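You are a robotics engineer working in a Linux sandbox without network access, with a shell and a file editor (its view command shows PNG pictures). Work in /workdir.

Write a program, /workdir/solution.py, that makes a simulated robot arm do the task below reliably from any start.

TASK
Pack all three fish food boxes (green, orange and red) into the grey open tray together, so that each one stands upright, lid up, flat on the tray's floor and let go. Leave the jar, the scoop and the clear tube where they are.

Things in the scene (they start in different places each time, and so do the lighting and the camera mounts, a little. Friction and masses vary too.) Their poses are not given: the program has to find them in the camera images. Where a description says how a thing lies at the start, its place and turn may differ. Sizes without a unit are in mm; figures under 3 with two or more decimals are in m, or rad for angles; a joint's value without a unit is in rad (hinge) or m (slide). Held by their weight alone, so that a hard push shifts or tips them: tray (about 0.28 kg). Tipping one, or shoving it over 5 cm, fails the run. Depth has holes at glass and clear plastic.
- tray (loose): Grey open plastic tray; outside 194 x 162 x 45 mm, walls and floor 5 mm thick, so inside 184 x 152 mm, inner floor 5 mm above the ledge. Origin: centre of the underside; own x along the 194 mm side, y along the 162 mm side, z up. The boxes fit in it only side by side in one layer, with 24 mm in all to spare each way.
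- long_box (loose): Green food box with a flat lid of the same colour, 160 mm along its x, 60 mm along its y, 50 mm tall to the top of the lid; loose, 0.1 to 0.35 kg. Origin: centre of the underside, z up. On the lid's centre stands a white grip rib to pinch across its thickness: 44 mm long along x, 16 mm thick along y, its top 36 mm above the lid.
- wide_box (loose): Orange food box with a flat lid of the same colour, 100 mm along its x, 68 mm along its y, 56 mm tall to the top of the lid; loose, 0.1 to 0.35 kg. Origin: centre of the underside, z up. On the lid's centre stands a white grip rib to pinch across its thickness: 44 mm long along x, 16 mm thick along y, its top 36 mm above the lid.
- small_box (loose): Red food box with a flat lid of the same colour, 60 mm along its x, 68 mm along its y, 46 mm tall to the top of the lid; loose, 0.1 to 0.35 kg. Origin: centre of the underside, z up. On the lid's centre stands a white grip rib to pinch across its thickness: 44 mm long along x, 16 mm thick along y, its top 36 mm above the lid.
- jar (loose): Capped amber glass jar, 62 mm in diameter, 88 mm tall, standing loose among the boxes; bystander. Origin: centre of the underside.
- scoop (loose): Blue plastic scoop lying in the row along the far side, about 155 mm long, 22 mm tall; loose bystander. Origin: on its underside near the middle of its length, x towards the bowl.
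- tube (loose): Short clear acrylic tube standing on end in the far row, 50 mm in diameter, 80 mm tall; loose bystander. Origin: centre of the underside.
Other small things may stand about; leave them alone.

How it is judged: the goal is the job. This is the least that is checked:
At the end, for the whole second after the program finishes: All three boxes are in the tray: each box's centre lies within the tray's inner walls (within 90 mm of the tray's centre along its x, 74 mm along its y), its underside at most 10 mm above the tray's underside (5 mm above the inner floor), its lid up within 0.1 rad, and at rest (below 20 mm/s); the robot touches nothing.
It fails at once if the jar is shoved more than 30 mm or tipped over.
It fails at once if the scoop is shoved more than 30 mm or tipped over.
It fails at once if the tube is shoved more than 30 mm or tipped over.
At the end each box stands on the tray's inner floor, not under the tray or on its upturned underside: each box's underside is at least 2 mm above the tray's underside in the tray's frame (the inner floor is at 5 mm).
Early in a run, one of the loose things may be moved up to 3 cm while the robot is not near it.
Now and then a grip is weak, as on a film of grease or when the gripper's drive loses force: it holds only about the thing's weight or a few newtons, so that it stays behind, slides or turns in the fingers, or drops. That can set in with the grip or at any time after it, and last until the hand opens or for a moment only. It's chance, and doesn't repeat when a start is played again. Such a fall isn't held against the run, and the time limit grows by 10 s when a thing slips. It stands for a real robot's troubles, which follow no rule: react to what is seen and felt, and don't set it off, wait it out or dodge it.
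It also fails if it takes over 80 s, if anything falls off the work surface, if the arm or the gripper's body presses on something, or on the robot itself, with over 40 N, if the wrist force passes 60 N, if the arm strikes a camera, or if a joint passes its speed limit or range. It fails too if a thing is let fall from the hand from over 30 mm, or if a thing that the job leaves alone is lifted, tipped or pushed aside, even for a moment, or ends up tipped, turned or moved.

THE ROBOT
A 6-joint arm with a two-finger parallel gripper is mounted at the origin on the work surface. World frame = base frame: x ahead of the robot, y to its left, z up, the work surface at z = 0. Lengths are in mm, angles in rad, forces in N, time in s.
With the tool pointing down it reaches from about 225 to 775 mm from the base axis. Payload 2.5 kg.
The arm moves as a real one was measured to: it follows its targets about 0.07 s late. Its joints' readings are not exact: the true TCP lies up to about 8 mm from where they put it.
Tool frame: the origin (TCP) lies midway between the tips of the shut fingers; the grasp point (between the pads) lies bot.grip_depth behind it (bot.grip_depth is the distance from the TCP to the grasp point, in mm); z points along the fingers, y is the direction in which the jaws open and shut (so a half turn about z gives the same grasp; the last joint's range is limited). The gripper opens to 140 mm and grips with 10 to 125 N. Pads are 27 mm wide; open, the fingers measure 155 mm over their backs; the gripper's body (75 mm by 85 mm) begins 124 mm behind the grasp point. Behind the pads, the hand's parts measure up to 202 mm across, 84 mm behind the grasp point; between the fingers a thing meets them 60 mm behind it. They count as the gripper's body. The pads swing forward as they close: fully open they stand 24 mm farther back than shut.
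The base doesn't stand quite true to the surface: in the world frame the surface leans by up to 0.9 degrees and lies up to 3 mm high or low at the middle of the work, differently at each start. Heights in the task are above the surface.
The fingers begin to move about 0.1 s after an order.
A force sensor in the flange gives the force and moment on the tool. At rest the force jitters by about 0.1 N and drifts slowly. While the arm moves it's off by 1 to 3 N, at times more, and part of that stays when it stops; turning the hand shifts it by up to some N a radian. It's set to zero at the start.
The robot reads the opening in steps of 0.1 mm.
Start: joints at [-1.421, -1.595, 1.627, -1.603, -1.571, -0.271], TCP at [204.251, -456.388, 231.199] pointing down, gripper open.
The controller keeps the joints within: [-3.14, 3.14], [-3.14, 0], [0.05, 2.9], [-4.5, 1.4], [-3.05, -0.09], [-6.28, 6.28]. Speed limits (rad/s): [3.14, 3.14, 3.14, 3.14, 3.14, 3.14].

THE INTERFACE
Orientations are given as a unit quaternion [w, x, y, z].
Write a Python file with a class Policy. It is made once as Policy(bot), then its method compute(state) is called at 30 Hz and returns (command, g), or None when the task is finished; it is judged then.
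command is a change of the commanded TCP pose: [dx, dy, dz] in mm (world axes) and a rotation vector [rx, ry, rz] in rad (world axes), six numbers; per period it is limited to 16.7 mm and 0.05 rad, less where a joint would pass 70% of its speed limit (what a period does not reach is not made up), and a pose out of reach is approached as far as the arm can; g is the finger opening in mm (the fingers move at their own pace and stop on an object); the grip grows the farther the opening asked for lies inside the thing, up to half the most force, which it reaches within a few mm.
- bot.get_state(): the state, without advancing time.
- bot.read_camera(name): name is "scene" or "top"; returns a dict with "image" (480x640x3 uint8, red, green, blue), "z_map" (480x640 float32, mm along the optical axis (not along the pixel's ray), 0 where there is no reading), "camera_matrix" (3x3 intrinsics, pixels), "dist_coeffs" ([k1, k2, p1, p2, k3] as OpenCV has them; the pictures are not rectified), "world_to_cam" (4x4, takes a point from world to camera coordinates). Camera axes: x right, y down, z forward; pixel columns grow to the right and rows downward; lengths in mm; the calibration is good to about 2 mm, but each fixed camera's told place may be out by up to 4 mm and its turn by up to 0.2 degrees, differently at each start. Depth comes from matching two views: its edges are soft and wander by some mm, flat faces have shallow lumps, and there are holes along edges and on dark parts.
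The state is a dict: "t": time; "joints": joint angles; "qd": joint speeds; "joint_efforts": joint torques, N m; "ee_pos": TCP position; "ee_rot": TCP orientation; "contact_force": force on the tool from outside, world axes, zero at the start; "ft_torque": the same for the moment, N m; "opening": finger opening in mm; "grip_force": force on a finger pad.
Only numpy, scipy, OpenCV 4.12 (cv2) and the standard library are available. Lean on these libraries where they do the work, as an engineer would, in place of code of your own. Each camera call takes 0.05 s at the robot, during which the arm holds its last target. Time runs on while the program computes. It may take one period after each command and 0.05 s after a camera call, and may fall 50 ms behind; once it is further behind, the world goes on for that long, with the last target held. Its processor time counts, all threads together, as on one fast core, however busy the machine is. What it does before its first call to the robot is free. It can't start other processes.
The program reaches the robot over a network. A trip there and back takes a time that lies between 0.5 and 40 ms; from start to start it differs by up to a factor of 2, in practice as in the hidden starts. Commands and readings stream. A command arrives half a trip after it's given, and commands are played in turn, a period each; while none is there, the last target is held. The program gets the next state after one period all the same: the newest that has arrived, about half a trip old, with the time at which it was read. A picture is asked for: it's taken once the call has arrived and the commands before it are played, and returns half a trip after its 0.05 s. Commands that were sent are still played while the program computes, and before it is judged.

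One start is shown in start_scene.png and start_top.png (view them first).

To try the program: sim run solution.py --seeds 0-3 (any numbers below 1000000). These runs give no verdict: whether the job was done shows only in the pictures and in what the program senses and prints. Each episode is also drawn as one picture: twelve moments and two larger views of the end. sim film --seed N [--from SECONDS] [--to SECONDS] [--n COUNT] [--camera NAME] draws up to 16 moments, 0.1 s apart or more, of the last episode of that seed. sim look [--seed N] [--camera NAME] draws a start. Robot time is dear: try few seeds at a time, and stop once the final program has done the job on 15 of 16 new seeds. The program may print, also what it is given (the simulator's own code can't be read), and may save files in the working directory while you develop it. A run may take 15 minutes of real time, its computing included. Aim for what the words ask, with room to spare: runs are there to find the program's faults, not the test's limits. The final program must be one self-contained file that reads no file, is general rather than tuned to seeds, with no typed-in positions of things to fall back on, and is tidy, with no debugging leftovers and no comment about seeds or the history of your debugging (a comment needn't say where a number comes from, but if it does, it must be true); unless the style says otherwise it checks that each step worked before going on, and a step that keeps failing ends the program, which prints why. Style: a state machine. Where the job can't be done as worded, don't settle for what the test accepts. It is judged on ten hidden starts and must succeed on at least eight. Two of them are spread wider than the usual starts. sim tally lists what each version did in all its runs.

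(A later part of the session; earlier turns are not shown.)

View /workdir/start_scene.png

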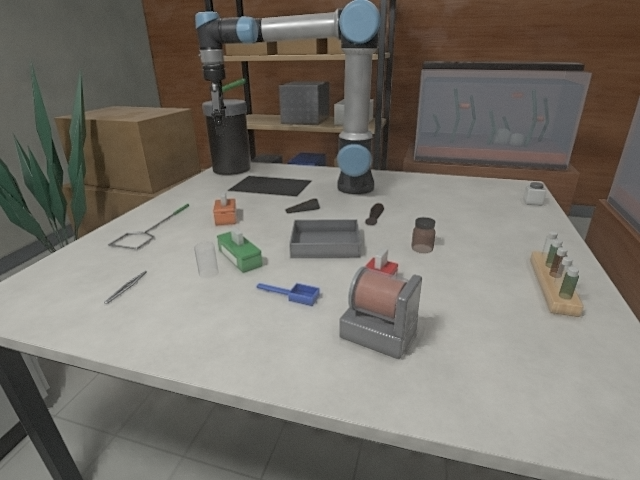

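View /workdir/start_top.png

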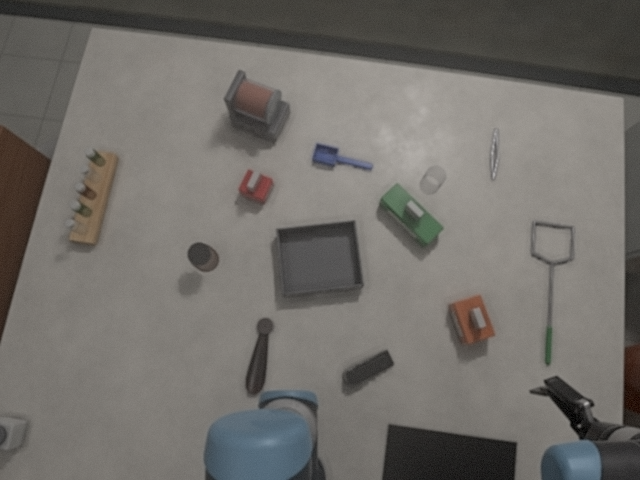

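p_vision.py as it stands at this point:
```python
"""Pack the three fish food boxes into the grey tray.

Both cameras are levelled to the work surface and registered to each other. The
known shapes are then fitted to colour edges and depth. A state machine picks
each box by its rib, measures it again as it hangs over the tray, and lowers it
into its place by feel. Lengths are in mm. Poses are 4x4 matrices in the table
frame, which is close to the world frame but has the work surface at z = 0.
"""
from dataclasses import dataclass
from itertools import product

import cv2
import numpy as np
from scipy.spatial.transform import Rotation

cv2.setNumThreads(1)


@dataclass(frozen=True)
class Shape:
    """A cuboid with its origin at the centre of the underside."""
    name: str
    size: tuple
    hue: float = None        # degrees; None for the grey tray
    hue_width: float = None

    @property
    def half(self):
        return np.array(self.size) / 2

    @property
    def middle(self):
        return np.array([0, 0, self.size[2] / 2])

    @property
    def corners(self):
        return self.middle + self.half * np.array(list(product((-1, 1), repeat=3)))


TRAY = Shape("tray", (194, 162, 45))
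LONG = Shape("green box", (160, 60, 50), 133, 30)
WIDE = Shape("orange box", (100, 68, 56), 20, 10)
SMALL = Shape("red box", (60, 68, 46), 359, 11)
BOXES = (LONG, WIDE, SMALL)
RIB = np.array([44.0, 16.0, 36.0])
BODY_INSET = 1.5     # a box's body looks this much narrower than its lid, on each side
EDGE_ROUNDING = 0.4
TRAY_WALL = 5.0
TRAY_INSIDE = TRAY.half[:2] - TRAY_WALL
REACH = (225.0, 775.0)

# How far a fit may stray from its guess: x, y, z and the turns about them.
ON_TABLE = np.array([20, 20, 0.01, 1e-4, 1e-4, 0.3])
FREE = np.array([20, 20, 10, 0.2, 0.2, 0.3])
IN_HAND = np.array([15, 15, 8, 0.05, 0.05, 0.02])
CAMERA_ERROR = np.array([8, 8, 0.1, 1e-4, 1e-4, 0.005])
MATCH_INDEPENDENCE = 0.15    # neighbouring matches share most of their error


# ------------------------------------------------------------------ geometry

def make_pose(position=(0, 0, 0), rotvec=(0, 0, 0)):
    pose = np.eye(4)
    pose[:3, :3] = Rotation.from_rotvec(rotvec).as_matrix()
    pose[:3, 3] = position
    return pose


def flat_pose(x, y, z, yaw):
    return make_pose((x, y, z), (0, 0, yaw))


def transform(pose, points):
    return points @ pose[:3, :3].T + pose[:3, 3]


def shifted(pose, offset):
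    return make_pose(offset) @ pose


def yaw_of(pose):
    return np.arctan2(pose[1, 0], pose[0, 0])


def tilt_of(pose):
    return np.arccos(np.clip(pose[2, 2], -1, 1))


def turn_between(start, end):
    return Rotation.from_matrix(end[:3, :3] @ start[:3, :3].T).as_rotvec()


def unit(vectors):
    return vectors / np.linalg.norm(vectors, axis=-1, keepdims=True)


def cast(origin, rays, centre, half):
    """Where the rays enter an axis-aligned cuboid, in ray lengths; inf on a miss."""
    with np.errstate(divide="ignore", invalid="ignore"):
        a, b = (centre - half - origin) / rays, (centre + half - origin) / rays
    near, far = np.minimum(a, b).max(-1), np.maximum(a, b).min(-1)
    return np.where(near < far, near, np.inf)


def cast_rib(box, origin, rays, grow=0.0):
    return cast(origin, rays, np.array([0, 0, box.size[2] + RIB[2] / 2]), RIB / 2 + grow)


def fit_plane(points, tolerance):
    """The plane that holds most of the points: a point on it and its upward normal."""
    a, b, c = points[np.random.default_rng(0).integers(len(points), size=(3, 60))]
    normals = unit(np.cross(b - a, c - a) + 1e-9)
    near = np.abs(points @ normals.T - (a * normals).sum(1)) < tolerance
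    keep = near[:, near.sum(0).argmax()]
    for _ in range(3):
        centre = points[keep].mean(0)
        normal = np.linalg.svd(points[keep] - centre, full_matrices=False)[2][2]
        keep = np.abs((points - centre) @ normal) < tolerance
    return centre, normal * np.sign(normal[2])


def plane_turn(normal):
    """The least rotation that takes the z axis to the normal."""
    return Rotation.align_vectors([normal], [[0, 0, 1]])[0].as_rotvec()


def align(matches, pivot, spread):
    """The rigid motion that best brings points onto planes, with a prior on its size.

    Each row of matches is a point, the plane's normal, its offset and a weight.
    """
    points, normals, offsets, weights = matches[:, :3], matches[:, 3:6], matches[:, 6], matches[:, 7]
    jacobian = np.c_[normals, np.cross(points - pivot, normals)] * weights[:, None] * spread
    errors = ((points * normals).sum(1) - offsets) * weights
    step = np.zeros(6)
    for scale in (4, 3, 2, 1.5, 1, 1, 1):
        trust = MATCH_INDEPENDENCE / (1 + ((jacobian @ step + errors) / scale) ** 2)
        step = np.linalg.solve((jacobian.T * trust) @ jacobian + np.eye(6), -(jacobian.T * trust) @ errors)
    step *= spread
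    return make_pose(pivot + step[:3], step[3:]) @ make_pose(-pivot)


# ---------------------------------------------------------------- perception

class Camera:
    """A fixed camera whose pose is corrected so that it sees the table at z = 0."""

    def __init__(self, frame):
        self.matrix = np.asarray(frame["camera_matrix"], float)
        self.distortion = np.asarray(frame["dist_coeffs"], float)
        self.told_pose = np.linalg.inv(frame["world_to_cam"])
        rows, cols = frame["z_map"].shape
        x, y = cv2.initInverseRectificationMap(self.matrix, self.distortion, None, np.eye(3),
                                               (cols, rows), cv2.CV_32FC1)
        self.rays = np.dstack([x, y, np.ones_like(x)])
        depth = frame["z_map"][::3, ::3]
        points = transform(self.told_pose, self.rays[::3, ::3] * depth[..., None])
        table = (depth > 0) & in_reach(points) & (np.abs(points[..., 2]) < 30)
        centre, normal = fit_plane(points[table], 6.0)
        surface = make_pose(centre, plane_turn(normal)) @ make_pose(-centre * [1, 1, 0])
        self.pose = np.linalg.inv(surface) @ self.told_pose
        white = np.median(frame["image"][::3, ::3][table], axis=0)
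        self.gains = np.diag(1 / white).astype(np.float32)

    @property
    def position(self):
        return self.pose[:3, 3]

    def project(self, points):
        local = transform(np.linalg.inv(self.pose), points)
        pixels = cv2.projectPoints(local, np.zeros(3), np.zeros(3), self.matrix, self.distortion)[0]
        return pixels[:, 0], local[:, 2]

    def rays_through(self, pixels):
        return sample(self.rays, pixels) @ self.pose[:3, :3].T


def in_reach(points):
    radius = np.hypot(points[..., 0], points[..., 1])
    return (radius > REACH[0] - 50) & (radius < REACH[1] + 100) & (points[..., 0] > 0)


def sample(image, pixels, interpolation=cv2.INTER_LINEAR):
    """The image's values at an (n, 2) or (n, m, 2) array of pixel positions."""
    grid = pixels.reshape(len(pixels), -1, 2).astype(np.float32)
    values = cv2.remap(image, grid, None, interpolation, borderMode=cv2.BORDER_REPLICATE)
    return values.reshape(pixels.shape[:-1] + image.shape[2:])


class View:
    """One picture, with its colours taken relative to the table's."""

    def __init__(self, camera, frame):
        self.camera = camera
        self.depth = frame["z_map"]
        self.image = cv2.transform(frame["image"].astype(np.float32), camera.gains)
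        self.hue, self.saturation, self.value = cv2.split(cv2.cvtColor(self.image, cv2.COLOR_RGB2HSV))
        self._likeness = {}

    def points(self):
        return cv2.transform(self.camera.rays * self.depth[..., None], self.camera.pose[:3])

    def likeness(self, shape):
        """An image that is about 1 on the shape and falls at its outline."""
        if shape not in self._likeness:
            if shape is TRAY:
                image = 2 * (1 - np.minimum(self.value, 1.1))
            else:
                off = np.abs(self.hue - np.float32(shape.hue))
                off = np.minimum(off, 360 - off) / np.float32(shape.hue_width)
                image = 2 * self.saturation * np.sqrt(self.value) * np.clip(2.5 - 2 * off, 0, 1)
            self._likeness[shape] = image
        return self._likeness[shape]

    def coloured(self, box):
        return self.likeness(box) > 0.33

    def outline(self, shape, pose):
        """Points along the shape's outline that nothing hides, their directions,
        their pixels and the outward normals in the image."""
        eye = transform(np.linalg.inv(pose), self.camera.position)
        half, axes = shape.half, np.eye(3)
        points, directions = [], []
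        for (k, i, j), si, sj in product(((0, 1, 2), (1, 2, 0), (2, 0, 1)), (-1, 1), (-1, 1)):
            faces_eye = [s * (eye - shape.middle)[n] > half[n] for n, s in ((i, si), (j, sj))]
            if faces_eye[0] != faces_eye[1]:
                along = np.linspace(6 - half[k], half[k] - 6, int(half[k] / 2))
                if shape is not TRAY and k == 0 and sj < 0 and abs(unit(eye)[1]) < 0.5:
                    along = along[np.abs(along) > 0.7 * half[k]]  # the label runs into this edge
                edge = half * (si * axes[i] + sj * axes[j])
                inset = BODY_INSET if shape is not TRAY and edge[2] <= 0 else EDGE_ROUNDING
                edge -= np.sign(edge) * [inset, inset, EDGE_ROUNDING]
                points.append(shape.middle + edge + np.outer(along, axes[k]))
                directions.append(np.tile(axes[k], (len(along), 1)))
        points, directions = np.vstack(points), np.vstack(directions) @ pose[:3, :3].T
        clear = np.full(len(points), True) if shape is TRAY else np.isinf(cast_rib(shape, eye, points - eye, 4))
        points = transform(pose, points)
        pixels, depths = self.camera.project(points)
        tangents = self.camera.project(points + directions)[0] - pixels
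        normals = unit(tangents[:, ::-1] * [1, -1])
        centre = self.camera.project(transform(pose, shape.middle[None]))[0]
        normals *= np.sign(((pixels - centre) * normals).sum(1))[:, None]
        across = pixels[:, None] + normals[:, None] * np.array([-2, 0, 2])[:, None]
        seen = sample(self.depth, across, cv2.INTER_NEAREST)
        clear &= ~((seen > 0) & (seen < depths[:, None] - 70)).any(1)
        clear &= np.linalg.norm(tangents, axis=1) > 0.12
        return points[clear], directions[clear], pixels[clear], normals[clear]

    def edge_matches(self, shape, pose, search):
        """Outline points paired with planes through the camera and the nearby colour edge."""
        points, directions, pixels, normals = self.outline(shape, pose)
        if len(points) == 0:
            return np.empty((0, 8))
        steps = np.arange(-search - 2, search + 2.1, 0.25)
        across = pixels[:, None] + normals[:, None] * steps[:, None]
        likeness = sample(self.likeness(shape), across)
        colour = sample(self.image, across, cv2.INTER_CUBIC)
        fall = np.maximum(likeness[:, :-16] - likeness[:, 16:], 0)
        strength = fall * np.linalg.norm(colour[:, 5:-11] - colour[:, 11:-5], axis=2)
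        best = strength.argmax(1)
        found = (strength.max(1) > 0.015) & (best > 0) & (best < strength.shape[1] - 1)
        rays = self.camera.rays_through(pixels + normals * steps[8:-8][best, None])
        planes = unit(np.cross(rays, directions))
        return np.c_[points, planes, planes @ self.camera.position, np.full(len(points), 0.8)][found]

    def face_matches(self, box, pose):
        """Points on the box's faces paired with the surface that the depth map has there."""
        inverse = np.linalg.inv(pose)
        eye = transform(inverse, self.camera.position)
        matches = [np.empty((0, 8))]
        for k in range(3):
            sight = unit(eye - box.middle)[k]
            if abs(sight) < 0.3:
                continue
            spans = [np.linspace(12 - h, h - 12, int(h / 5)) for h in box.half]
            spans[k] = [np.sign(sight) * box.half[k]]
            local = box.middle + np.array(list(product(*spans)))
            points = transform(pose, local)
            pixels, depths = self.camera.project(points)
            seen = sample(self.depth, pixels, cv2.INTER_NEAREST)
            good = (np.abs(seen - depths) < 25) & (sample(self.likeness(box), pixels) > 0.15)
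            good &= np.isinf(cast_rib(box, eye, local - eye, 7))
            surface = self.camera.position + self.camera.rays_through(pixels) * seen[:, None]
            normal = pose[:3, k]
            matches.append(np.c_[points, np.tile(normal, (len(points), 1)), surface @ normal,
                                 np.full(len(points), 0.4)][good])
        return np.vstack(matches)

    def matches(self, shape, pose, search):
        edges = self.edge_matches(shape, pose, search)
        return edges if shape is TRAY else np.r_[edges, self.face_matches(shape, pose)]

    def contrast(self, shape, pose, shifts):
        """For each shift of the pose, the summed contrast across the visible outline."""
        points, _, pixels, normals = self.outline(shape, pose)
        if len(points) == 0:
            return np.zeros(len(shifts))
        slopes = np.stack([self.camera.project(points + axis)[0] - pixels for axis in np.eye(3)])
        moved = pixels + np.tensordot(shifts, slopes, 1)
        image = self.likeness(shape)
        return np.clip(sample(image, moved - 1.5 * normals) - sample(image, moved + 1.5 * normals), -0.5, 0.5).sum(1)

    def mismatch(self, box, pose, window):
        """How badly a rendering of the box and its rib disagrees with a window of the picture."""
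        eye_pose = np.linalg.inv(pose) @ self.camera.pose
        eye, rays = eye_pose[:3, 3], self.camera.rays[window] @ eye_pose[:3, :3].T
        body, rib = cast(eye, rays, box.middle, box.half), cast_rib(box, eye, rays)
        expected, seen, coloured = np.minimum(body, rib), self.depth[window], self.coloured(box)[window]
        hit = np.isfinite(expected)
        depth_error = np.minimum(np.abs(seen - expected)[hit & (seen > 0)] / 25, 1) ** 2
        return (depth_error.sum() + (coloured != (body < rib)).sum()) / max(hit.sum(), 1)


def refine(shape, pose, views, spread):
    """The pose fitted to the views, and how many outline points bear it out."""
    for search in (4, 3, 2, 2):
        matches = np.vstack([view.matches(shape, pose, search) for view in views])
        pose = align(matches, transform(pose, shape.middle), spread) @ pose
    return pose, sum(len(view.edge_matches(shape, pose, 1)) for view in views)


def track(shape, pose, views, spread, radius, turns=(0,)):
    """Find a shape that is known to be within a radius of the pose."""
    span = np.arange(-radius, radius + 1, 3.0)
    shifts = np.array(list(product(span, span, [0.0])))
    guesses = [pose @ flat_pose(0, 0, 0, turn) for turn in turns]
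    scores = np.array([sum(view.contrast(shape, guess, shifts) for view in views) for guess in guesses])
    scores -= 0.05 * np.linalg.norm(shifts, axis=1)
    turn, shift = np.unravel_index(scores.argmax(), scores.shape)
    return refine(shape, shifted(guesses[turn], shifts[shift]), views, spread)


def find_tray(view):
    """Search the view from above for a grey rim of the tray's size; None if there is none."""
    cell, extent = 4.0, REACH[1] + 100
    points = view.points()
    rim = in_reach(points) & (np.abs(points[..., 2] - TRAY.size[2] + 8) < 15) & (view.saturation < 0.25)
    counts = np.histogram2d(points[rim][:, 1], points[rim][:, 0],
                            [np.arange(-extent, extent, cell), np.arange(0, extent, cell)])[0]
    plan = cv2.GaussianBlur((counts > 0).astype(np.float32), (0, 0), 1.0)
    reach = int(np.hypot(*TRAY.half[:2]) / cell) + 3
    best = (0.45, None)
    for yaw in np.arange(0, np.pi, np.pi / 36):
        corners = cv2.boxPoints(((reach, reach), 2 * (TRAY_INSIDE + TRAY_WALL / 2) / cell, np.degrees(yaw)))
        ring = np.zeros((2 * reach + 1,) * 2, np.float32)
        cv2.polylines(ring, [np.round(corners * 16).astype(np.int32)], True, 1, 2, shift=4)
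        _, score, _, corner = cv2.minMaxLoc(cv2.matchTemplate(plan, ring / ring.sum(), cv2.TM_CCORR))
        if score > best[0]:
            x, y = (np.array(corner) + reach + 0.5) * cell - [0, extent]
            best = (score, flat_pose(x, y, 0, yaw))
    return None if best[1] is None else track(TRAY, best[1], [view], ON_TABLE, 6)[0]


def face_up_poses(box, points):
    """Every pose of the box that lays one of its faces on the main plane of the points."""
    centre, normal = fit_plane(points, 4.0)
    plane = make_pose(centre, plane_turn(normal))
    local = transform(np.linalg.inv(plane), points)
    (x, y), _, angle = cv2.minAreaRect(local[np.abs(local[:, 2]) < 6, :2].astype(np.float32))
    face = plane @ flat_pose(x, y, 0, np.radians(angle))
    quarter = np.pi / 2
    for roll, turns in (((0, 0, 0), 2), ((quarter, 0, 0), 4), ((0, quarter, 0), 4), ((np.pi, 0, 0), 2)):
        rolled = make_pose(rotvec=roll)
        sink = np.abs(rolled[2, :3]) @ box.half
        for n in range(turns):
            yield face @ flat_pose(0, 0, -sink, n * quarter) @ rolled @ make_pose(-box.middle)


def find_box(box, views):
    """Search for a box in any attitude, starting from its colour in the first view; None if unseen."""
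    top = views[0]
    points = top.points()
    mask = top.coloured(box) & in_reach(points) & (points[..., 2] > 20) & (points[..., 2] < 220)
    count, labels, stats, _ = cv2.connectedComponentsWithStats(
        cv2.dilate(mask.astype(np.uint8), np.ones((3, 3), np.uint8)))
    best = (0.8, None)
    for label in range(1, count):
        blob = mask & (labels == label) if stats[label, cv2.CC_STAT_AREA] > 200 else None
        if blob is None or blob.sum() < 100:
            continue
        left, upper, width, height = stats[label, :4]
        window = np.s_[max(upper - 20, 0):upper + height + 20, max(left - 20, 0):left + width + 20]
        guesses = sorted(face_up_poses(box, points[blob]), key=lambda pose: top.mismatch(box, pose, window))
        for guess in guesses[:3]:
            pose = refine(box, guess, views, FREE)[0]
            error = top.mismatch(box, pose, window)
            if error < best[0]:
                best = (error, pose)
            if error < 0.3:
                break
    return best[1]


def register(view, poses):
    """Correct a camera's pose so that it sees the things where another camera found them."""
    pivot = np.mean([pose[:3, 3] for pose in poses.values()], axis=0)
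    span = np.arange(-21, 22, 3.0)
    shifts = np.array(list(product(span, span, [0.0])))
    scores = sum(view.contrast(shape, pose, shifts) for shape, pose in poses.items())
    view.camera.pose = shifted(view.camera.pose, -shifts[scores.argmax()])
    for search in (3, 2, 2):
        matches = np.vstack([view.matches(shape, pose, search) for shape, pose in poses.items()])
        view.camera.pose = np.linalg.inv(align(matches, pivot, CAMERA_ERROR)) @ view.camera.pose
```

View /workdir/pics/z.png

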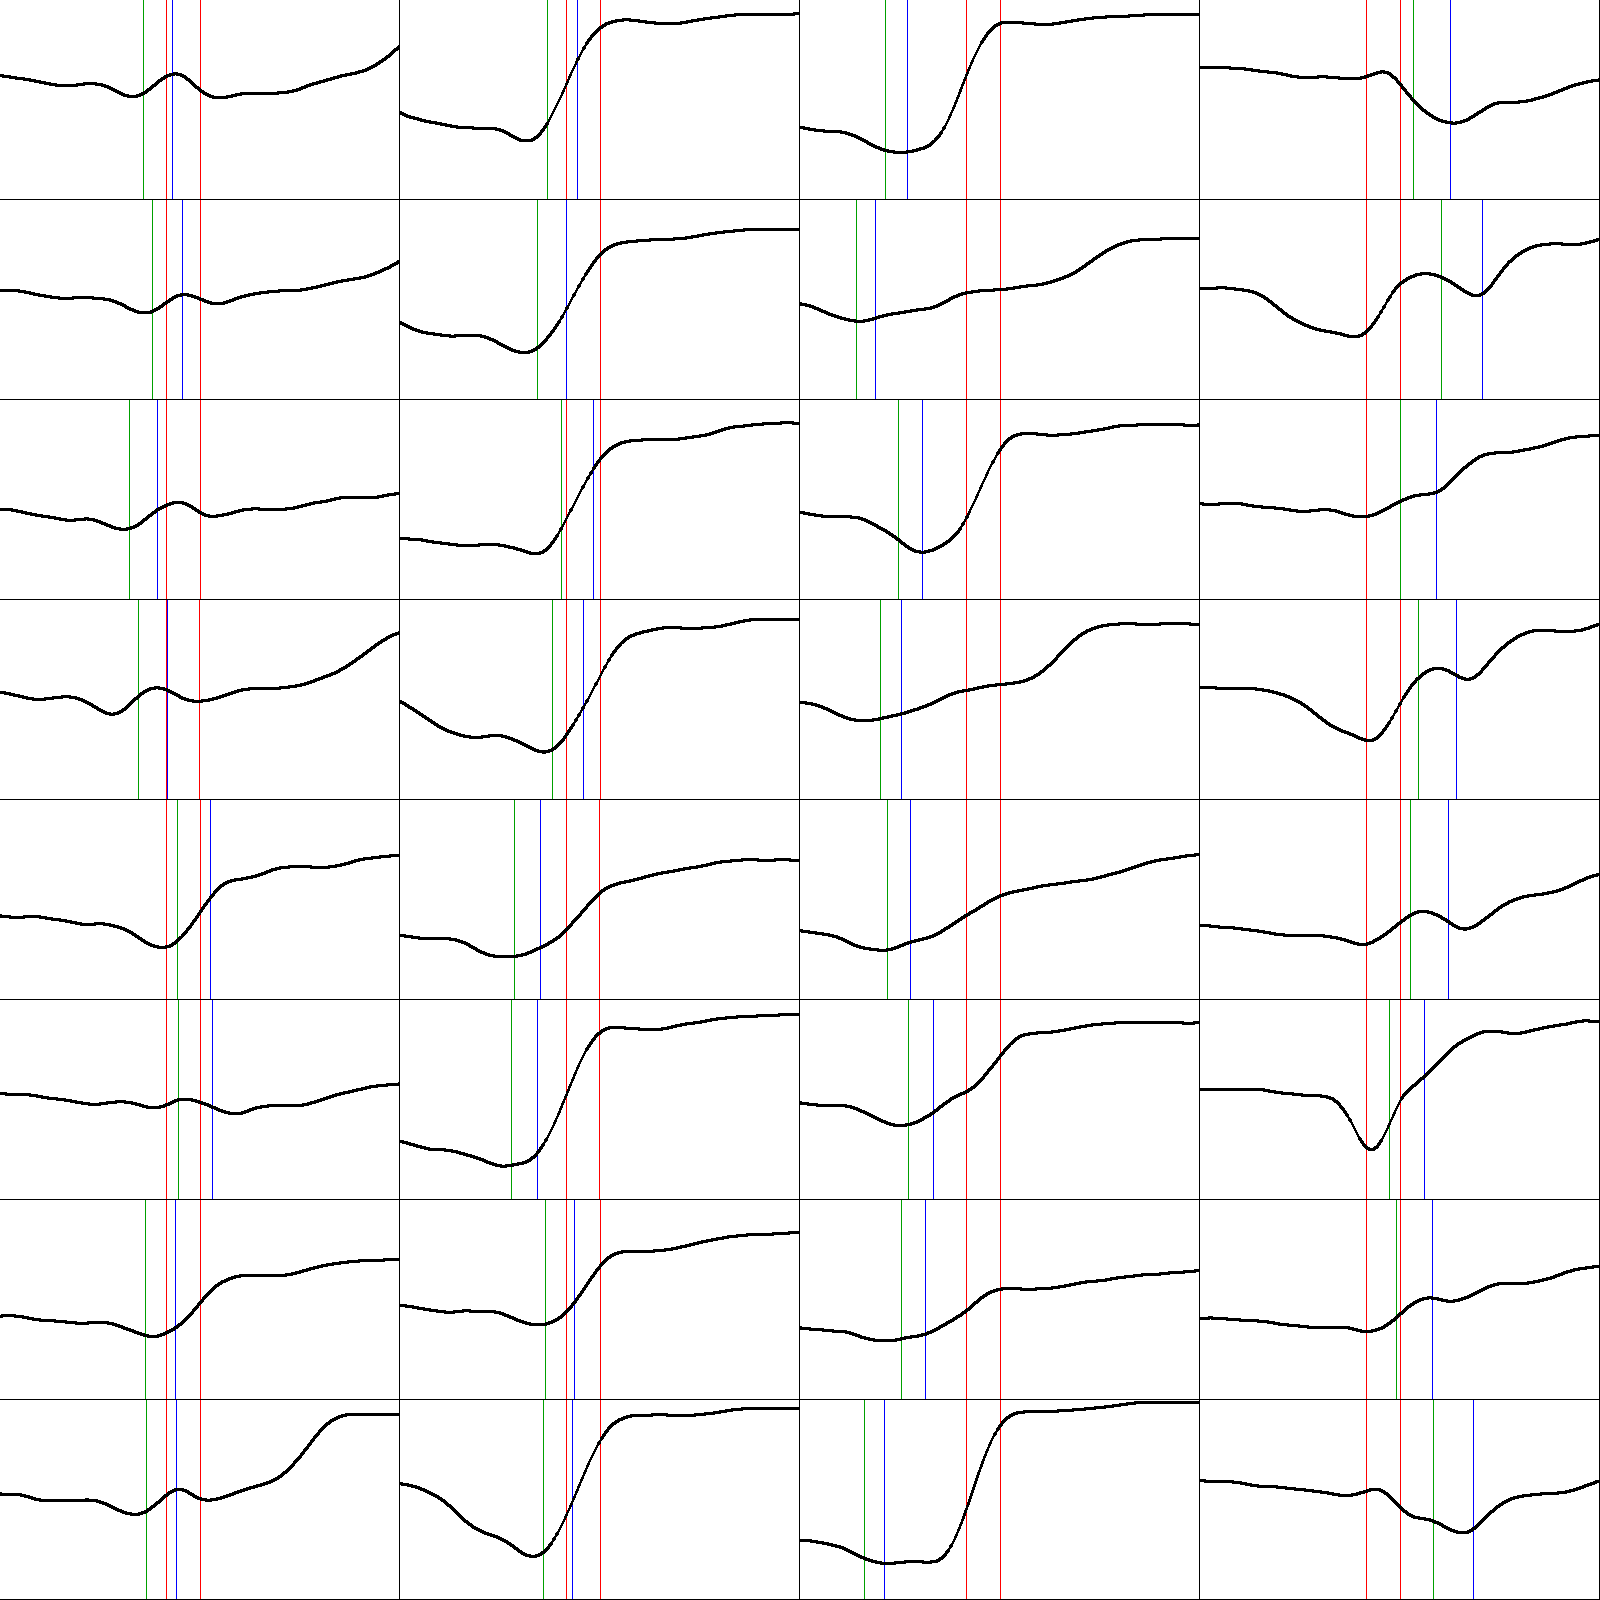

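```bash
cd /workdir; python3 - <<'E'
s=open('p_vision.py').read()
s=s.replace('''        return np.c_[points, planes, planes @ self.camera.position, np.full(len(points), 0.8)][found]''','''        weight = 0.12 if shape is TRAY and self.camera.overhead else 0.8  # from above the rim fades into its shadows
        return np.c_[points, planes, planes @ self.camera.position, np.full(len(points), weight)][found]''')
s=s.replace('''    def project(self, points):''','''    @property
    def overhead(self):
        return self.pose[2, 2] < -0.8

    def project(self, points):''')
s=s.replace("from scipy.spatial.transform import Rotation","from scipy.signal.windows import hann\nfrom scipy.spatial.transform import Rotation")
s+='''

def obstacles(view):
    """Points on whatever stands on the table. Holes in the depth are taken for standing glass."""
    points = view.points()
    solid = (view.depth > 0) & (points[..., 2] > 20) & (points[..., 2] < 260)
    solid = cv2.morphologyEx(solid.astype(np.uint8), cv2.MORPH_OPEN, np.ones((2, 2), np.uint8)) > 0
    glass = cv2.morphologyEx((view.depth == 0).astype(np.uint8), cv2.MORPH_OPEN, np.ones((5, 5), np.uint8)) > 0
    eye, rays = view.camera.position, view.camera.rays[glass] @ view.camera.pose[:3, :3].T
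    on_glass = [eye + rays * ((z - eye[2]) / rays[:, 2:]) for z in (GLASS_HEIGHT / 2, GLASS_HEIGHT)]
    found = np.vstack([points[solid]] + on_glass)
    return found[in_reach(found)][::2]
'''
s=s.replace("REACH = (","GLASS_HEIGHT = 88.0\nREACH = (")
open('p_vision.py','w').write(s)
E
cat > p_robot.py <<'E'


# ------------------------------------------------------------------- packing

def footprint(box, pose):
    """The lowest and highest x and y of the box."""
    corners = transform(pose, box.corners)[:, :2]
    return corners.min(0), corners.max(0)


class Layout:
    """The long box fills one row of the tray; the wide and the small box share the other.

    Poses here are in the tray's frame.
    """

    def __init__(self, tray, boxes, viewpoint):
        inverse = np.linalg.inv(tray)
        front = np.sign(transform(inverse, viewpoint)[1]) or 1
        side = np.sign(transform(inverse, boxes[WIDE][:3, 3] - boxes[SMALL][:3, 3] + tray[:3, 3])[0]) or 1
        self.walls = {LONG: np.array([0, -front]), WIDE: np.array([side, front]), SMALL: np.array([-side, front])}

    @staticmethod
    def stands_inside(box, pose):
        low, high = footprint(box, pose @ make_pose(rotvec=(0, 0, 0)))
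        inside = (np.maximum(-low, high) < TRAY_INSIDE + 7).all()
        return inside and tilt_of(pose) < UPRIGHT and abs(pose[2, 3] - TRAY_WALL) < 6

    def leaves_room(self, box, pose):
        """Whether the box stands close enough to its walls for the others to fit."""
        walls = self.walls[box]
        low, high = footprint(box, pose)
        depth = TRAY_INSIDE - np.where(walls > 0, low, -high)
        return ((depth < np.array(box.size[:2]) + MAX_WALL_GAP) | (walls == 0)).all()

    def slot(self, box, packed):
        """Where the box goes in past the rim, and where it is then set down."""
        walls = self.walls[box]
        low, high = -TRAY_INSIDE.copy(), TRAY_INSIDE.copy()
        awaited = np.array([False, False])
        for other in BOXES:
            if other is box:
                continue
            axis = 1 if LONG in (box, other) else 0
            if other not in packed:
                awaited[axis] = True
            elif walls[axis] > 0:
                low[axis] = max(low[axis], footprint(other, packed[other])[1][axis])
            else:
                high[axis] = min(high[axis], footprint(other, packed[other])[0][axis])
        middle = (low + high) / 2
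        rest = np.where(awaited, walls * (TRAY_INSIDE - WALL_GAP - box.half[:2]), middle)
        return np.clip(middle, rest - ENTRY_MARGIN, rest + ENTRY_MARGIN), rest


# -------------------------------------------------------------------- motion

def blend(start, end, shares):
    """Poses from start to end along an arc about the robot's base."""
    (x0, y0, z0), (x1, y1, z1) = start[:3, 3], end[:3, 3]
    a, b = np.array([np.hypot(x0, y0), np.arctan2(y0, x0), z0]), np.array([np.hypot(x1, y1), np.arctan2(y1, x1), z1])
    radius, bearing, z = (a + np.outer(shares, b - a)).T
    poses = np.tile(np.eye(4), (len(shares), 1, 1))
    poses[:, :3, :3] = Rotation.from_rotvec(np.outer(shares, turn_between(start, end))).as_matrix() @ start[:3, :3]
    poses[:, :3, 3] = np.c_[radius * np.cos(bearing), radius * np.sin(bearing), z]
    return poses


def swing_between(start, end):
    return np.arctan2(end[1, 3], end[0, 3]) - np.arctan2(start[1, 3], start[0, 3])


def at_height(pose, z):
    return shifted(pose, (0, 0, z - pose[2, 3]))


class Arm:
    """Tool motions in the table frame. Each is a generator of the robot's commands."""

    def __init__(self, state, table_in_world):
        self.state = state
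        self.table_in_world = table_in_world
        self.target = self.pose
        self.opening = state["opening"]

    @property
    def pose(self):
        pose = make_pose(self.state["ee_pos"], Rotation.from_quat(self.state["ee_rot"], scalar_first=True).as_rotvec())
        return np.linalg.inv(self.table_in_world) @ pose

    @property
    def force(self):
        return np.array(self.state["contact_force"])

    def command(self, pose):
        to_world = self.table_in_world[:3, :3]
        change = np.r_[to_world @ (pose[:3, 3] - self.target[:3, 3]), to_world @ turn_between(self.target, pose)]
        self.target = pose
        return change, self.opening

    def wait(self, seconds):
        for _ in range(round(seconds * RATE)):
            yield self.command(self.target)

    def move(self, goal, speed, stop=lambda: False, ramp=0.3):
        """Move to the goal. Returns True if the stop condition ended the move early."""
        start = self.target
        length = np.linalg.norm(np.diff(blend(start, goal, np.linspace(0, 1, 9))[:, :3, 3], axis=0), axis=1).max() * 8
        turn, swing = turn_between(start, goal), swing_between(start, goal)
        duration = max(length / speed, np.linalg.norm(turn) / TURN_SPEED, abs(swing) / TURN_SPEED,
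                       abs(turn[2] - swing) / WRIST_SPEED)
        steps = np.convolve(np.ones(int(duration * RATE) + 1), hann(round(ramp * RATE) + 2)[1:-1])
        for pose in blend(start, goal, np.cumsum(steps) / steps.sum()):
            if stop():
                return True
            yield self.command(pose)
        return False

    def settle(self):
        """Wait for the arm to come to rest, and make up for what the controller cut short."""
        goal = self.target
        for _ in range(3):
            yield from self.wait(0.13)
            for _ in range(RATE // 2):
                if np.abs(self.state["qd"]).max() < 0.01:
                    break
                yield self.command(self.target)
            pose = self.pose
            if np.linalg.norm(pose[:3, 3] - goal[:3, 3]) < 2 and np.linalg.norm(turn_between(pose, goal)) < 0.01:
                return True
            self.target = pose
            yield from self.move(goal, SLOW)
        return False

    def feel(self, goal, speed, stop=lambda: False):
        """Move towards the goal until something is touched, then take the load off. True if touched."""
        rest, trail = self.force, [self.target]

        def touching():
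            trail.append(self.pose)
            return np.linalg.norm(self.force - rest) > TOUCH_FORCE

        yield from self.move(goal, speed, lambda: touching() or stop(), ramp=0.13)
        for _ in range(4):
            if touching():
                yield from self.move(trail[max(len(trail) - 4, 0)], FAST, ramp=1 / RATE)
                return True
            yield self.command(self.target)
        return False

    def set_fingers(self, opening):
        """Order an opening and wait until the fingers stand still."""
        self.opening = opening
        yield from self.wait(0.25)
        readings = []
        while len(readings) < 2 * RATE and (len(readings) < 4 or np.ptp(readings[-4:]) > 0.25):
            readings.append(self.state["opening"])
            yield self.command(self.target)

    def nearer_twin(self, pose):
        """The pose, or the same half a turn about the tool's axis if the wrist gets there more easily."""
        def effort(twin):
            turn = turn_between(self.target, twin)
            wrist = self.state["joints"][5] + swing_between(self.target, twin) - turn[2]
            return np.linalg.norm(turn) + 2 * max(abs(wrist) - np.pi, 0)

        return min(pose, pose @ HALF_TURN, key=effort)


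# ------------------------------------------------------------- state machine

class Policy:
    """Each state is a generator that yields commands and returns the next state."""

    def __init__(self, bot):
        self.bot = bot
        self.cameras = None
        self.arm = None
        self.lookout = None       # a tool pose that leaves the cameras a free view
        self.layout = None
        self.tray = None
        self.boxes = {}
        self.packed = {}
        self.obstacles = None
        self.box = None           # the box being handled
        self.in_hand = None       # its pose in the tool's frame
        self.setbacks = {}
        self.commands = self.run()

    def compute(self, state):
        if self.arm:
            self.arm.state = state
        return next(self.commands, None)

    def run(self):
        state = self.calibrate
        while state:
            state = yield from state()

    def retry(self, reason, state):
        """Go on with the state, unless the same thing has gone wrong too often."""
        self.setbacks[reason] = self.setbacks.get(reason, 0) + 1
        if self.setbacks[reason] < MAX_TRIES:
            print(f"Trying again: {reason}.")
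            return state
        print(f"Giving up: {reason}, {MAX_TRIES} times.")
        return None

    def look(self):
        return [View(camera, self.bot.read_camera(name)) for name, camera in self.cameras.items()]

    def holding(self):
        return self.arm.state["opening"] > RIB[1] - 5

    def dropped(self):
        return not self.holding()

    def tool_for(self, box_pose):
        return box_pose @ np.linalg.inv(self.in_hand)

    def calibrate(self):
        """Tie both cameras and the arm to the table."""
        frames = {name: self.bot.read_camera(name) for name in ("top", "scene")}
        self.cameras = {name: Camera(frame) for name, frame in frames.items()}
        top, scene = (View(self.cameras[name], frames[name]) for name in ("top", "scene"))
        found = {box: find_box(box, [top]) for box in BOXES}
        found = {box: refine(box, levelled(pose, 0), [top], ON_TABLE)[0]
                 for box, pose in found.items() if pose is not None}
        if found:
            register(scene, found)
        a, b = (camera.told_pose @ np.linalg.inv(camera.pose) for camera in self.cameras.values())
        table_in_world = make_pose((a[:3, 3] + b[:3, 3]) / 2, Rotation.from_matrix([a[:3, :3], b[:3, :3]]).mean().as_rotvec())
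        self.arm = Arm(self.bot.get_state(), table_in_world)
        self.lookout = self.arm.pose
        self.arm.opening = OPEN
        yield self.arm.command(self.arm.target)
        return self.survey

    def survey(self):
        """Find everything, see which boxes are packed and choose the next."""
        yield from self.arm.settle()
        views = self.look()
        tray = find_tray(views[0]) if self.tray is None else self.tray
        if tray is None:
            return self.retry("the tray is not to be seen", self.survey)
        self.tray = track(TRAY, tray, views, ON_TABLE, 36, TURNS)[0]
        self.boxes = {box: find_box(box, views) for box in BOXES}
        for box, pose in self.boxes.items():
            if pose is None:
                return self.retry(f"the {box.name} is not to be seen", self.survey)
        self.obstacles = obstacles(views[0])
        self.layout = self.layout or Layout(self.tray, self.boxes, self.cameras["scene"].position)

        inside = {}
        for box, pose in self.boxes.items():
            in_tray = np.linalg.inv(self.tray) @ pose
            floor = TRAY_WALL if (np.abs(in_tray[:2, 3]) < TRAY_INSIDE).all() else 0
            if tilt_of(pose) < UPRIGHT and abs(pose[2, 3] - floor) < 5:
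                self.boxes[box] = refine(box, levelled(pose, floor), views, ON_TABLE)[0]
                if floor:
                    inside[box] = np.linalg.inv(self.tray) @ self.boxes[box]
        if len(inside) == len(BOXES):
            print("All three boxes stand in the tray.")
            return None
        self.packed = {box: pose for box, pose in inside.items() if self.layout.leaves_room(box, pose)}
        self.box = next(box for box in BOXES if box not in self.packed)
        return self.approach

    def grasp_pose(self, height):
        """The tool over the rib with its tips at a height above the lid."""
        return self.arm.nearer_twin(self.boxes[self.box] @ make_pose((0, 0, self.box.size[2] + height), (np.pi, 0, 0)))

    def approach(self):
        """Hover over the rib and check that the box is still there."""
        arm, box = self.arm, self.box
        hover = self.grasp_pose(RIB[2] + 30)
        yield from arm.move(at_height(hover, max(TRAVEL_HEIGHT, hover[2, 3])), FAST)
        yield from arm.move(hover, FAST)
        if not (yield from arm.settle()):
            return self.retry(f"the {box.name} is out of reach", self.withdraw)
        pose, support = track(box, self.boxes[box], self.look(), ON_TABLE, 36, TURNS)
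        if support >= MIN_SUPPORT and np.abs(transform(pose, box.corners) - transform(self.boxes[box], box.corners)).max() > 6:
            self.boxes[box] = pose
            yield from arm.move(self.grasp_pose(RIB[2] + 30), SLOW)
            yield from arm.settle()
        return self.grasp

    def grasp(self):
        """Lower the fingers on either side of the rib and pinch it."""
        arm, box = self.arm, self.box
        touched = yield from arm.feel(self.grasp_pose(TIP_HEIGHT + 12), SLOW)
        if touched:
            return self.retry(f"the fingers met something above the {box.name}", self.withdraw)
        if (yield from arm.feel(self.grasp_pose(TIP_HEIGHT), CREEP * 2)):
            yield from arm.move(arm.target @ make_pose((0, 0, -4)), SLOW)
        yield from arm.set_fingers(SHUT)
        if abs(arm.state["opening"] - RIB[1]) > 4:
            return self.retry(f"the fingers missed the {box.name}'s rib", self.withdraw)
        self.in_hand = np.linalg.inv(arm.pose) @ self.boxes[box]
        return self.carry

    def carry(self):
        """Lift the box clear of everything on its way and bring it over its place."""
        arm, box = self.arm, self.box
        start = self.boxes[box]
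        entry, _ = self.layout.slot(box, self.packed)
        over = self.tray @ flat_pose(*entry, HOVER_HEIGHT, 0)
        over = min(over, over @ HALF_TURN, key=lambda pose: np.linalg.norm(turn_between(start, pose)))
        others = self.obstacles[(np.abs(transform(np.linalg.inv(start), self.obstacles)[:, :2]) > box.half[:2] + 8).any(1)]
        height = HOVER_HEIGHT
        for pose in blend(start, over, np.linspace(0, 1, 25)):
            below = (np.abs(transform(np.linalg.inv(pose), others)[:, :2]) < box.half[:2] + SIDE_CLEARANCE).all(1)
            height = max(height, others[below, 2].max(initial=0) + TOP_CLEARANCE)
        for pose in (at_height(start, height), at_height(over, height), over):
            if (yield from arm.move(self.tool_for(pose), CARRY, self.dropped, ramp=0.4)):
                return self.retry(f"the {box.name} slipped out of the hand", self.withdraw)
        return self.aim

    def aim(self):
        """Measure the hanging box against the tray and line it up with its place."""
        arm, box = self.arm, self.box
        yield from arm.settle()
        views = self.look()
        if self.dropped():
            return self.retry(f"the {box.name} slipped out of the hand", self.withdraw)
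        self.tray = track(TRAY, self.tray, views[1:], ON_TABLE, 36, TURNS)[0]
        pose, support = track(box, arm.pose @ self.in_hand, views, IN_HAND, 21)
        self.in_hand = np.linalg.inv(arm.pose) @ pose
        yield from arm.move(self.slot_pose(self.layout.slot(box, self.packed)[0], HOVER_HEIGHT - 8), SLOW, ramp=0.2)
        yield from arm.settle()
        return self.insert

    def slot_pose(self, place, height):
        """The tool pose that holds the box square in the tray, its underside at a height."""
        pose = self.tray @ flat_pose(*place, height, 0)
        return min(self.tool_for(pose), self.tool_for(pose @ HALF_TURN),
                   key=lambda tool: np.linalg.norm(turn_between(self.arm.target, tool)))

    def insert(self):
        """Lower the box past the rim, bring it to its walls and set it on the floor."""
        arm, box = self.arm, self.box
        entry, rest = self.layout.slot(box, self.packed)
        if (yield from arm.feel(self.slot_pose(entry, TRAY.size[2] - 14), CREEP * 3, self.dropped)):
            yield from arm.move(self.slot_pose(entry, HOVER_HEIGHT), SLOW)
            return self.retry(f"the {box.name} caught on the way in", self.aim)
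        yield from arm.feel(self.slot_pose(rest, TRAY_WALL + 9), CREEP * 3, self.dropped)
        yield from arm.feel(self.slot_pose(rest, TRAY_WALL - 10), CREEP, self.dropped)
        return self.withdraw

    def withdraw(self):
        """Let go, rise and move out of the cameras' way."""
        arm = self.arm
        yield from arm.set_fingers(OPEN)
        yield from arm.move(at_height(arm.target, max(TRAVEL_HEIGHT, arm.target[2, 3])), FAST)
        yield from arm.move(arm.nearer_twin(self.lookout), FAST)
        return self.survey
E
python3 - <<'E'
s=open('/workdir/p_vision.py').read()
s=s.replace('''

# ------------------------------------------------------------------ geometry
''','''TURNS = np.radians([0, -4, 4, -8, 8, -12, 12, -16, 16])
MIN_SUPPORT = 25             # outline points that must bear out a fit
UPRIGHT = 0.08

WALL_GAP = 6.0
MAX_WALL_GAP = 14.0
ENTRY_MARGIN = 8.0
HOVER_HEIGHT = 75.0          # of a box's underside over the tray
TRAVEL_HEIGHT = 200.0        # of the empty hand's tips
TIP_HEIGHT = 8.0             # of the tips above the lid while they hold the rib
SIDE_CLEARANCE = 35.0
TOP_CLEARANCE = 22.0

RATE = 30
FAST, CARRY, SLOW, CREEP = 450.0, 300.0, 90.0, 14.0    # mm/s
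TURN_SPEED, WRIST_SPEED = 1.3, 1.8                     # rad/s
OPEN, SHUT = 48.0, 0.0
TOUCH_FORCE = 6.0
MAX_TRIES = 4
HALF_TURN = np.diag([-1.0, -1.0, 1.0, 1.0])


# ------------------------------------------------------------------ geometry
''')
s=s.replace('''def turn_between(''','''def levelled(pose, z):
    return flat_pose(pose[0, 3], pose[1, 3], z, yaw_of(pose))


def turn_between(''',1)
open('/workdir/p_vision.py','w').write(s)
E
cat p_vision.py p_robot.py > solution.py; rm p_robot.py p_vision.py; sed -i 's/p_vision/solution/' t*.py
cat > devtail.py <<'E'


# ---- development logging
import pickle as _pk, time as _tm
np.set_printoptions(precision=1,suppress=True,linewidth=200)
def _d(p): return np.r_[p[:3,3],(np.degrees(yaw_of(p))+90)%180-90,np.degrees(tilt_of(p))]
_Base=Policy
class _Bot:
    def __init__(s,b,p): s.b=b;s.p=p;s.grip_depth=b.grip_depth
    def get_state(s): return s.b.get_state()
    def read_camera(s,n):
        f=s.b.read_camera(n);p=s.p
        p.fr.append(dict(name=n,frame=f,st=p.name,tray=p.tray,boxes={b.name:v for b,v in p.boxes.items()},box=p.box and p.box.name,in_hand=p.in_hand,
           arm=p.arm and p.arm.pose,t=p.arm and p.arm.state['t'],cam=p.cameras and p.cameras[n].pose));return f
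class Policy(_Base):
    def __init__(s,bot):
        s.fr=[];s.log=[];s.name='';s.id=_tm.time_ns()%10**9;super().__init__(_Bot(bot,s))
    def run(s):
        state=s.calibrate
        while state:
            s.name=state.__name__;ih=s.in_hand;tr=s.tray
            state=yield from state()
            a=s.arm;m=''
            if s.name=='survey' and s.tray is not None:
                m=f'tray {_d(s.tray)} '+' '.join(f'{b.name[0]}{_d(np.linalg.inv(s.tray)@p)}' for b,p in s.boxes.items() if p is not None)
            if s.name=='aim': m=f'corr {_d(a.pose@s.in_hand)-_d(a.pose@ih)} tray {_d(s.tray)-_d(tr)} slot {s.layout.slot(s.box,s.packed)}'
            if s.name=='insert': m=f'at {_d(np.linalg.inv(s.tray)@a.pose@s.in_hand)}'
            if s.name in('grasp','carry'): m=f"open {a.state['opening']:.1f} gf {a.state['grip_force']:.0f} F {a.force}"
            if m: print(f"{a.state['t']:.1f} {s.name} {m}")
    def compute(s,st):
        try: r=super().compute(st)
        except Exception:
            import traceback;traceback.print_exc();r=None
        if s.arm: s.log.append((s.name,st,s.arm.target[:3,3].copy(),s.arm.pose[:3,3]))
        if r is None or st['t']>78:
            print('id',s.id);_pk.dump(dict(fr=s.fr,log=s.log),open(f'/workdir/data/run_{s.id}.pkl','wb'));return None
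        return r
E
cat solution.py devtail.py > dev.py; sim run dev.py --seeds 0-1
```

```text
seed 0: stopped at 78.04 s: the program stopped with an error, or used up its computing time (78.04 s, 2.05 s of it while the program computed)
  peaks (forces smoothed over 0.04 s; joint_speed as a share of its limit): {'wrist_N': 12.2, 'joint_speed': 0.57}
  printed:
    Traceback (most recent call last):
      File "/workdir/dev.py", line 838, in compute
        print('id',s.id);_pk.dump(dict(fr=s.fr,log=s.log),open(f'/workdir/data/run_{s.id}.pkl','wb'));return None
                         ~~~~~~~~^^^^^^^^^^^^^^^^^^^^^^^^^^^^^^^^^^^^^^^^^^^^^^^^^^^^^^^^^^^^^^^^^^^^
    OSError: [Errno 27] File too large
    0.5 survey tray [675.5 -89.8  -0.   73.2   0. ] g[-312.3   93.5    0.   -12.6    0. ] o[-221.   -33.3    0.     1.7    0. ] r[427.7 285.2  -0.  -11.6   0. ]
    4.6 grasp open 13.6 gf 64 F [ 2.8 -2.1  2.8]
    7.3 carry open 13.6 gf 63 F [ 2.2 -1.1 -3.4]
    8.1 aim corr [-2.  -0.6 -1.6 -0.1 -0.7] tray [ 9.3 13.  -0.  -0.1  0. ] slot (array([ 0., 32.]), array([ 0., 40.]))
    10.7 insert at [-0.1 39.9  3.9 -0.   0. ]
    13.7 survey tray [684.4 -76.6  -0.   73.5   0. ] g[ 1.7 39.9  5.   0.5  0. ] o[-236.1  -28.     0.     1.     0. ] r[413.8 288.2  -0.  -11.8   0. ]
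    18.1 grasp open 13.7 gf 63 F [ 1.7 -1.7  2. ]
    20.4 carry open 13.7 gf 62 F [ 3.1 -1.6 -3.3]
    21.1 aim corr [-3.5 -1.4 -1.5 -0.6 -1.3] tray [-0.  -0.1 -0.  -0.   0. ] slot (array([-28. , -33.3]), array([-36. , -33.3]))
    23.8 insert at [-36.2 -33.7   3.6   0.    0.1]
    26.8 survey tray [684.1 -77.1  -0.   73.4   0. ] g[ 2.9 40.1  5.   0.3  0. ] o[-39.4 -37.4  10.3   0.8   9.1] r[413.9 288.9  -0.  -11.9   0. ]
    31.8 grasp open 13.5 gf 61 F [ 0.4 -0.4  9.5]
    33.6 carry open 13.5 gf 61 F [ 2.9 -1.7 -2.8]
    34.3 aim corr [-3.   4.9 -5.6  1.2 -8.4] tray [ 0.3  0.3 -0.   0.   0. ] slot (array([-28. , -33.2]), array([-36. , -33.2]))
    37.0 insert at [-36.1 -33.3   3.5   0.    0. ]
    40.0 survey tray [684.2 -77.2  -0.   73.3   0. ] g[ 3.1 40.6  5.   0.1  0. ] o[-33.  -36.4   5.    3.2   0. ] r[413.6 289.2  -0.  -11.5   0. ]
    45.9 grasp open 13.6 gf 64 F [ 2.4 -1.9  3.5]
    49.3 carry open 13.6 gf 64 F [ 2.8 -1.5 -2.1]
    50.0 aim corr [-1.4  3.7 -3.   0.5 -1.9] tray [ 0.3 -0.1 -0.  -0.   0. ] slot (array([ 55.4, -32.8]), array([ 55.4, -32.8]))
    52.6 insert at [ 55.5 -33.    4.    0.    0. ]
    55.9 survey tray [684.1 -77.2  -0.   73.3   0. ] g[ 2.9 40.1  5.   0.   0. ] o[-38.1 -33.4   7.6  -0.7   8.5] r[ 50.6 -36.7   7.1  -6.   15.4]
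    60.9 grasp open 13.6 gf 62 F [ 3.1 -1.5  5.6]
    62.6 carry open 13.6 gf 62 F [ 2.8 -1.7 -2.9]
    63.3 aim corr [ 1.3  2.7 -3.1  0.7 -8.3] tray [ 0.2  0.2 -0.   0.   0. ] slot (array([-28., -33.]), array([-36., -33.]))
    66.0 insert at [-36.2 -33.    3.4   0.    0. ]
    69.0 survey tray [684.  -77.1  -0.   73.4   0. ] g[ 3.2 39.7  5.   0.5  0. ] o[-37.4 -29.1   5.2  -3.1   6.4] r[ 51.2 -34.7   7.3  -6.4  13.9]
    74.4 grasp open 13.7 gf 63 F [ 2.6 -1.7  5.1]
    76.2 carry open 13.7 gf 63 F [ 3.1 -1.2 -2.8]
    76.9 aim corr [-0.4  0.5 -0.8 -0.1 -6.1] tray [ 0.4  0.1 -0.   0.1  0. ] slot (array([-28. , -33.5]), array([-36. , -33.5]))
    id 147307647
seed 1: stopped at 58.33 s: the arm or the gripper's body pressed on something with over 40 N (gripper body/arm wrist3 on jar_c2) (58.33 s, 1.12 s of it while the program computed)
  peaks (forces smoothed over 0.04 s; joint_speed as a share of its limit): {'wrist_N': 41.64, 'joint_speed': 0.7}
  printed:
    0.4 survey tray [571.8  58.4  -0.  -74.4   0. ] g[205.6  44.5   0.  -84.3   0. ] o[-197.1  266.2    0.   -32.6    0. ] r[ 115.2 -153.2   -0.    -9.     0. ]
    5.5 grasp open 14.0 gf 63 F [0.9 5.  4.7]
    8.1 carry open 14.0 gf 62 F [-3.2  6.  -1.7]
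    8.8 aim corr [-2.1  9.9 -2.   2.  -0.5] tray [-1.3  0.4 -0.   0.5  0. ] slot (array([ 0., 32.]), array([ 0., 40.]))
    11.4 insert at [ 0.  39.8  3.8  0.   0. ]
    14.3 survey tray [567.7  57.   -0.  -73.2   0. ] g[ 2.7 37.8  5.  -1.4  0. ] o[-191.3  266.5    0.   -32.5    0. ] r[ 113.9 -160.7   -5.4  -10.8    4. ]
    18.1 grasp open 14.0 gf 63 F [-1.6  6.2  4.5]
    21.1 carry open 14.0 gf 62 F [-3.4  5.7 -3.3]
    21.8 aim corr [ 1.1  0.8 -2.5  0.4 -0.8] tray [ 2.4  1.1 -0.   0.3  0. ] slot (array([-28., -35.]), array([-36., -35.]))
    24.5 insert at [-36.  -35.1   3.3   0.    0. ]
    27.5 survey tray [569.   57.8  -0.  -73.    0. ] g[ 3.9 40.1  5.  -1.9  0. ] o[-33.7 -40.    5.   -0.    0. ] r[ 111.  -158.5    0.   -10.7    0. ]
    33.0 grasp open 14.0 gf 64 F [-2.6  5.3  7. ]
    35.0 carry open 14.0 gf 63 F [-3.5  4.8 -1.1]
    35.7 aim corr [-1.7 -0.  -1.6 -0.1 -0.8] tray [ 1.   1.7 -0.  -1.3  0. ] slot (array([ 54.2, -34.3]), array([ 54.2, -34.3]))
    38.4 insert at [ 53.9 -34.5   3.   -0.    0. ]
    41.6 survey tray [569.1  58.3  -0.  -73.4   0. ] g[ 0.3 40.6  5.  -1.3  0. ] o[-33.6 -40.    5.    0.9   0. ] r[ 49.8 -41.4  18.3  -1.8  16.4]
    46.6 grasp open 13.2 gf 60 F [-5.8  4.7 10. ]
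    48.4 carry open 13.0 gf 60 F [-3.2  5.7 -1. ]
    49.2 aim corr [-3.4 -2.4 11.5  0.3 -8.6] tray [ 0.7  1.1 -0.  -0.7  0. ] slot (array([ 54.5, -33.6]), array([ 54.5, -33.6]))
    Trying again: the red box caught on the way in.
    50.9 insert at [ 54.5 -33.7  74.6  -0.    0. ]
    51.6 aim corr [-5.1  0.9 -3.4 -0.2 -3.9] tray [ 0.3  1.2 -0.  -0.9  0. ] slot (array([ 54.5, -33.6]), array([ 54.5, -33.6]))
    53.0 insert at [ 54.3 -33.6  29.   -0.    0. ]
    56.3 survey tray [572.4  59.4  -0.  -74.6   0. ] g[ 0.8 40.9  5.  -1.6  0. ] o[-34.3 -38.6   5.    2.2   0. ] r[ 66.  -41.   56.3  -2.6 164.9]
seed 0 drawn, picture: /workdir/pics/film_10_0.png
seed 1 drawn, picture: /workdir/pics/film_10_1.png
2 run
```

View /workdir/pics/film_10_1.png

```bash
cd /workdir; ls -la data/run*; ulimit -a | grep file; wc -l solution.py
```

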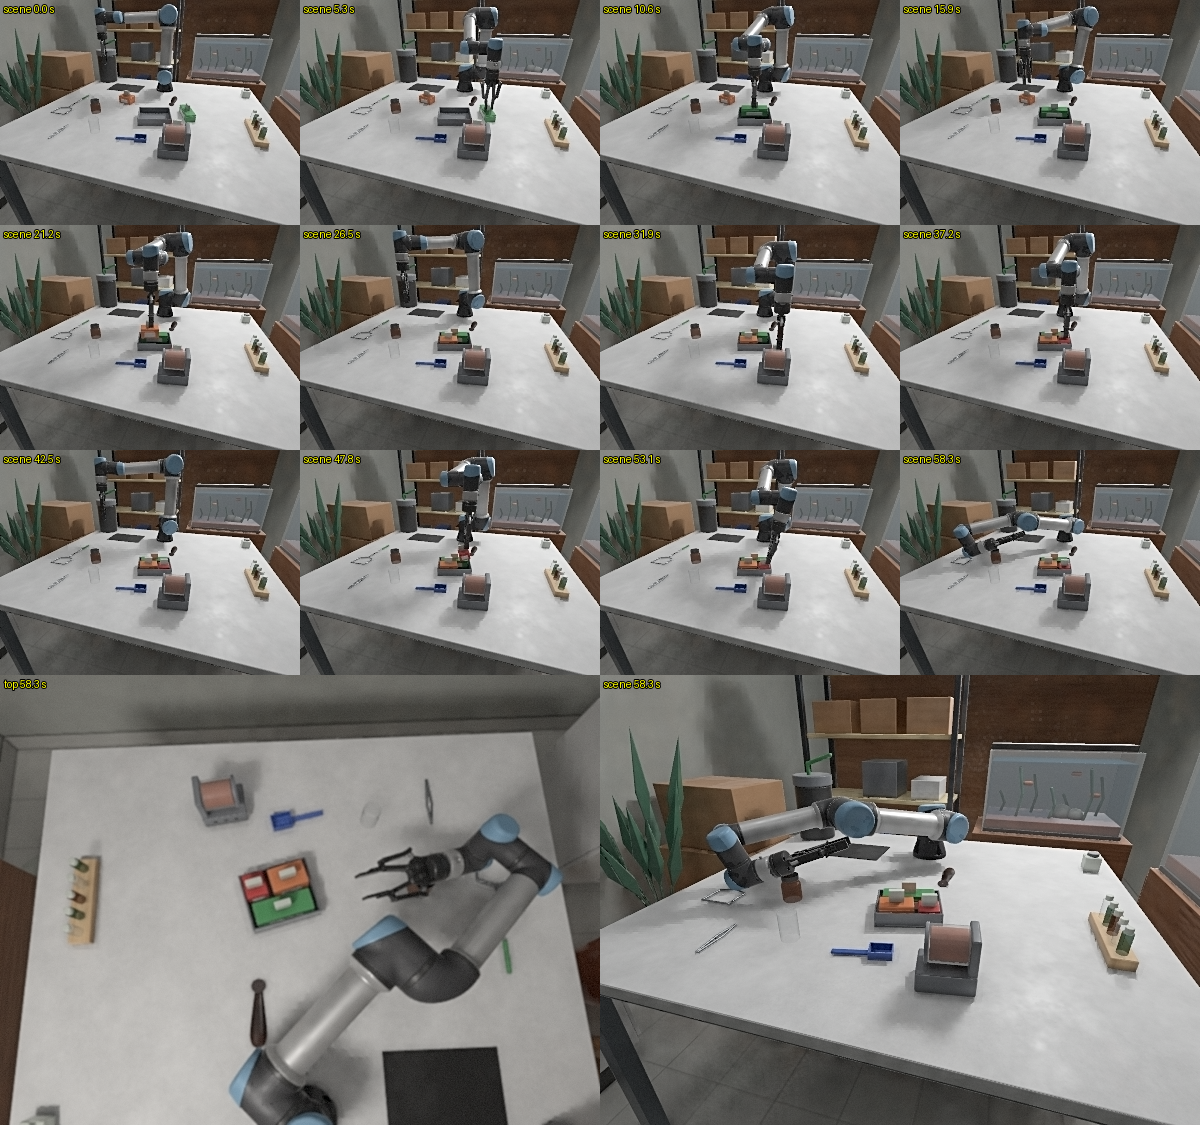

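```text
-rw-r--r-- 1 agent agent 67108864 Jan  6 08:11 data/run_147307647.pkl
core file size              (blocks, -c) 0
file size                   (blocks, -f) unlimited
open files                          (-n) 20000
file locks                          (-x) unlimited
802 solution.py
```

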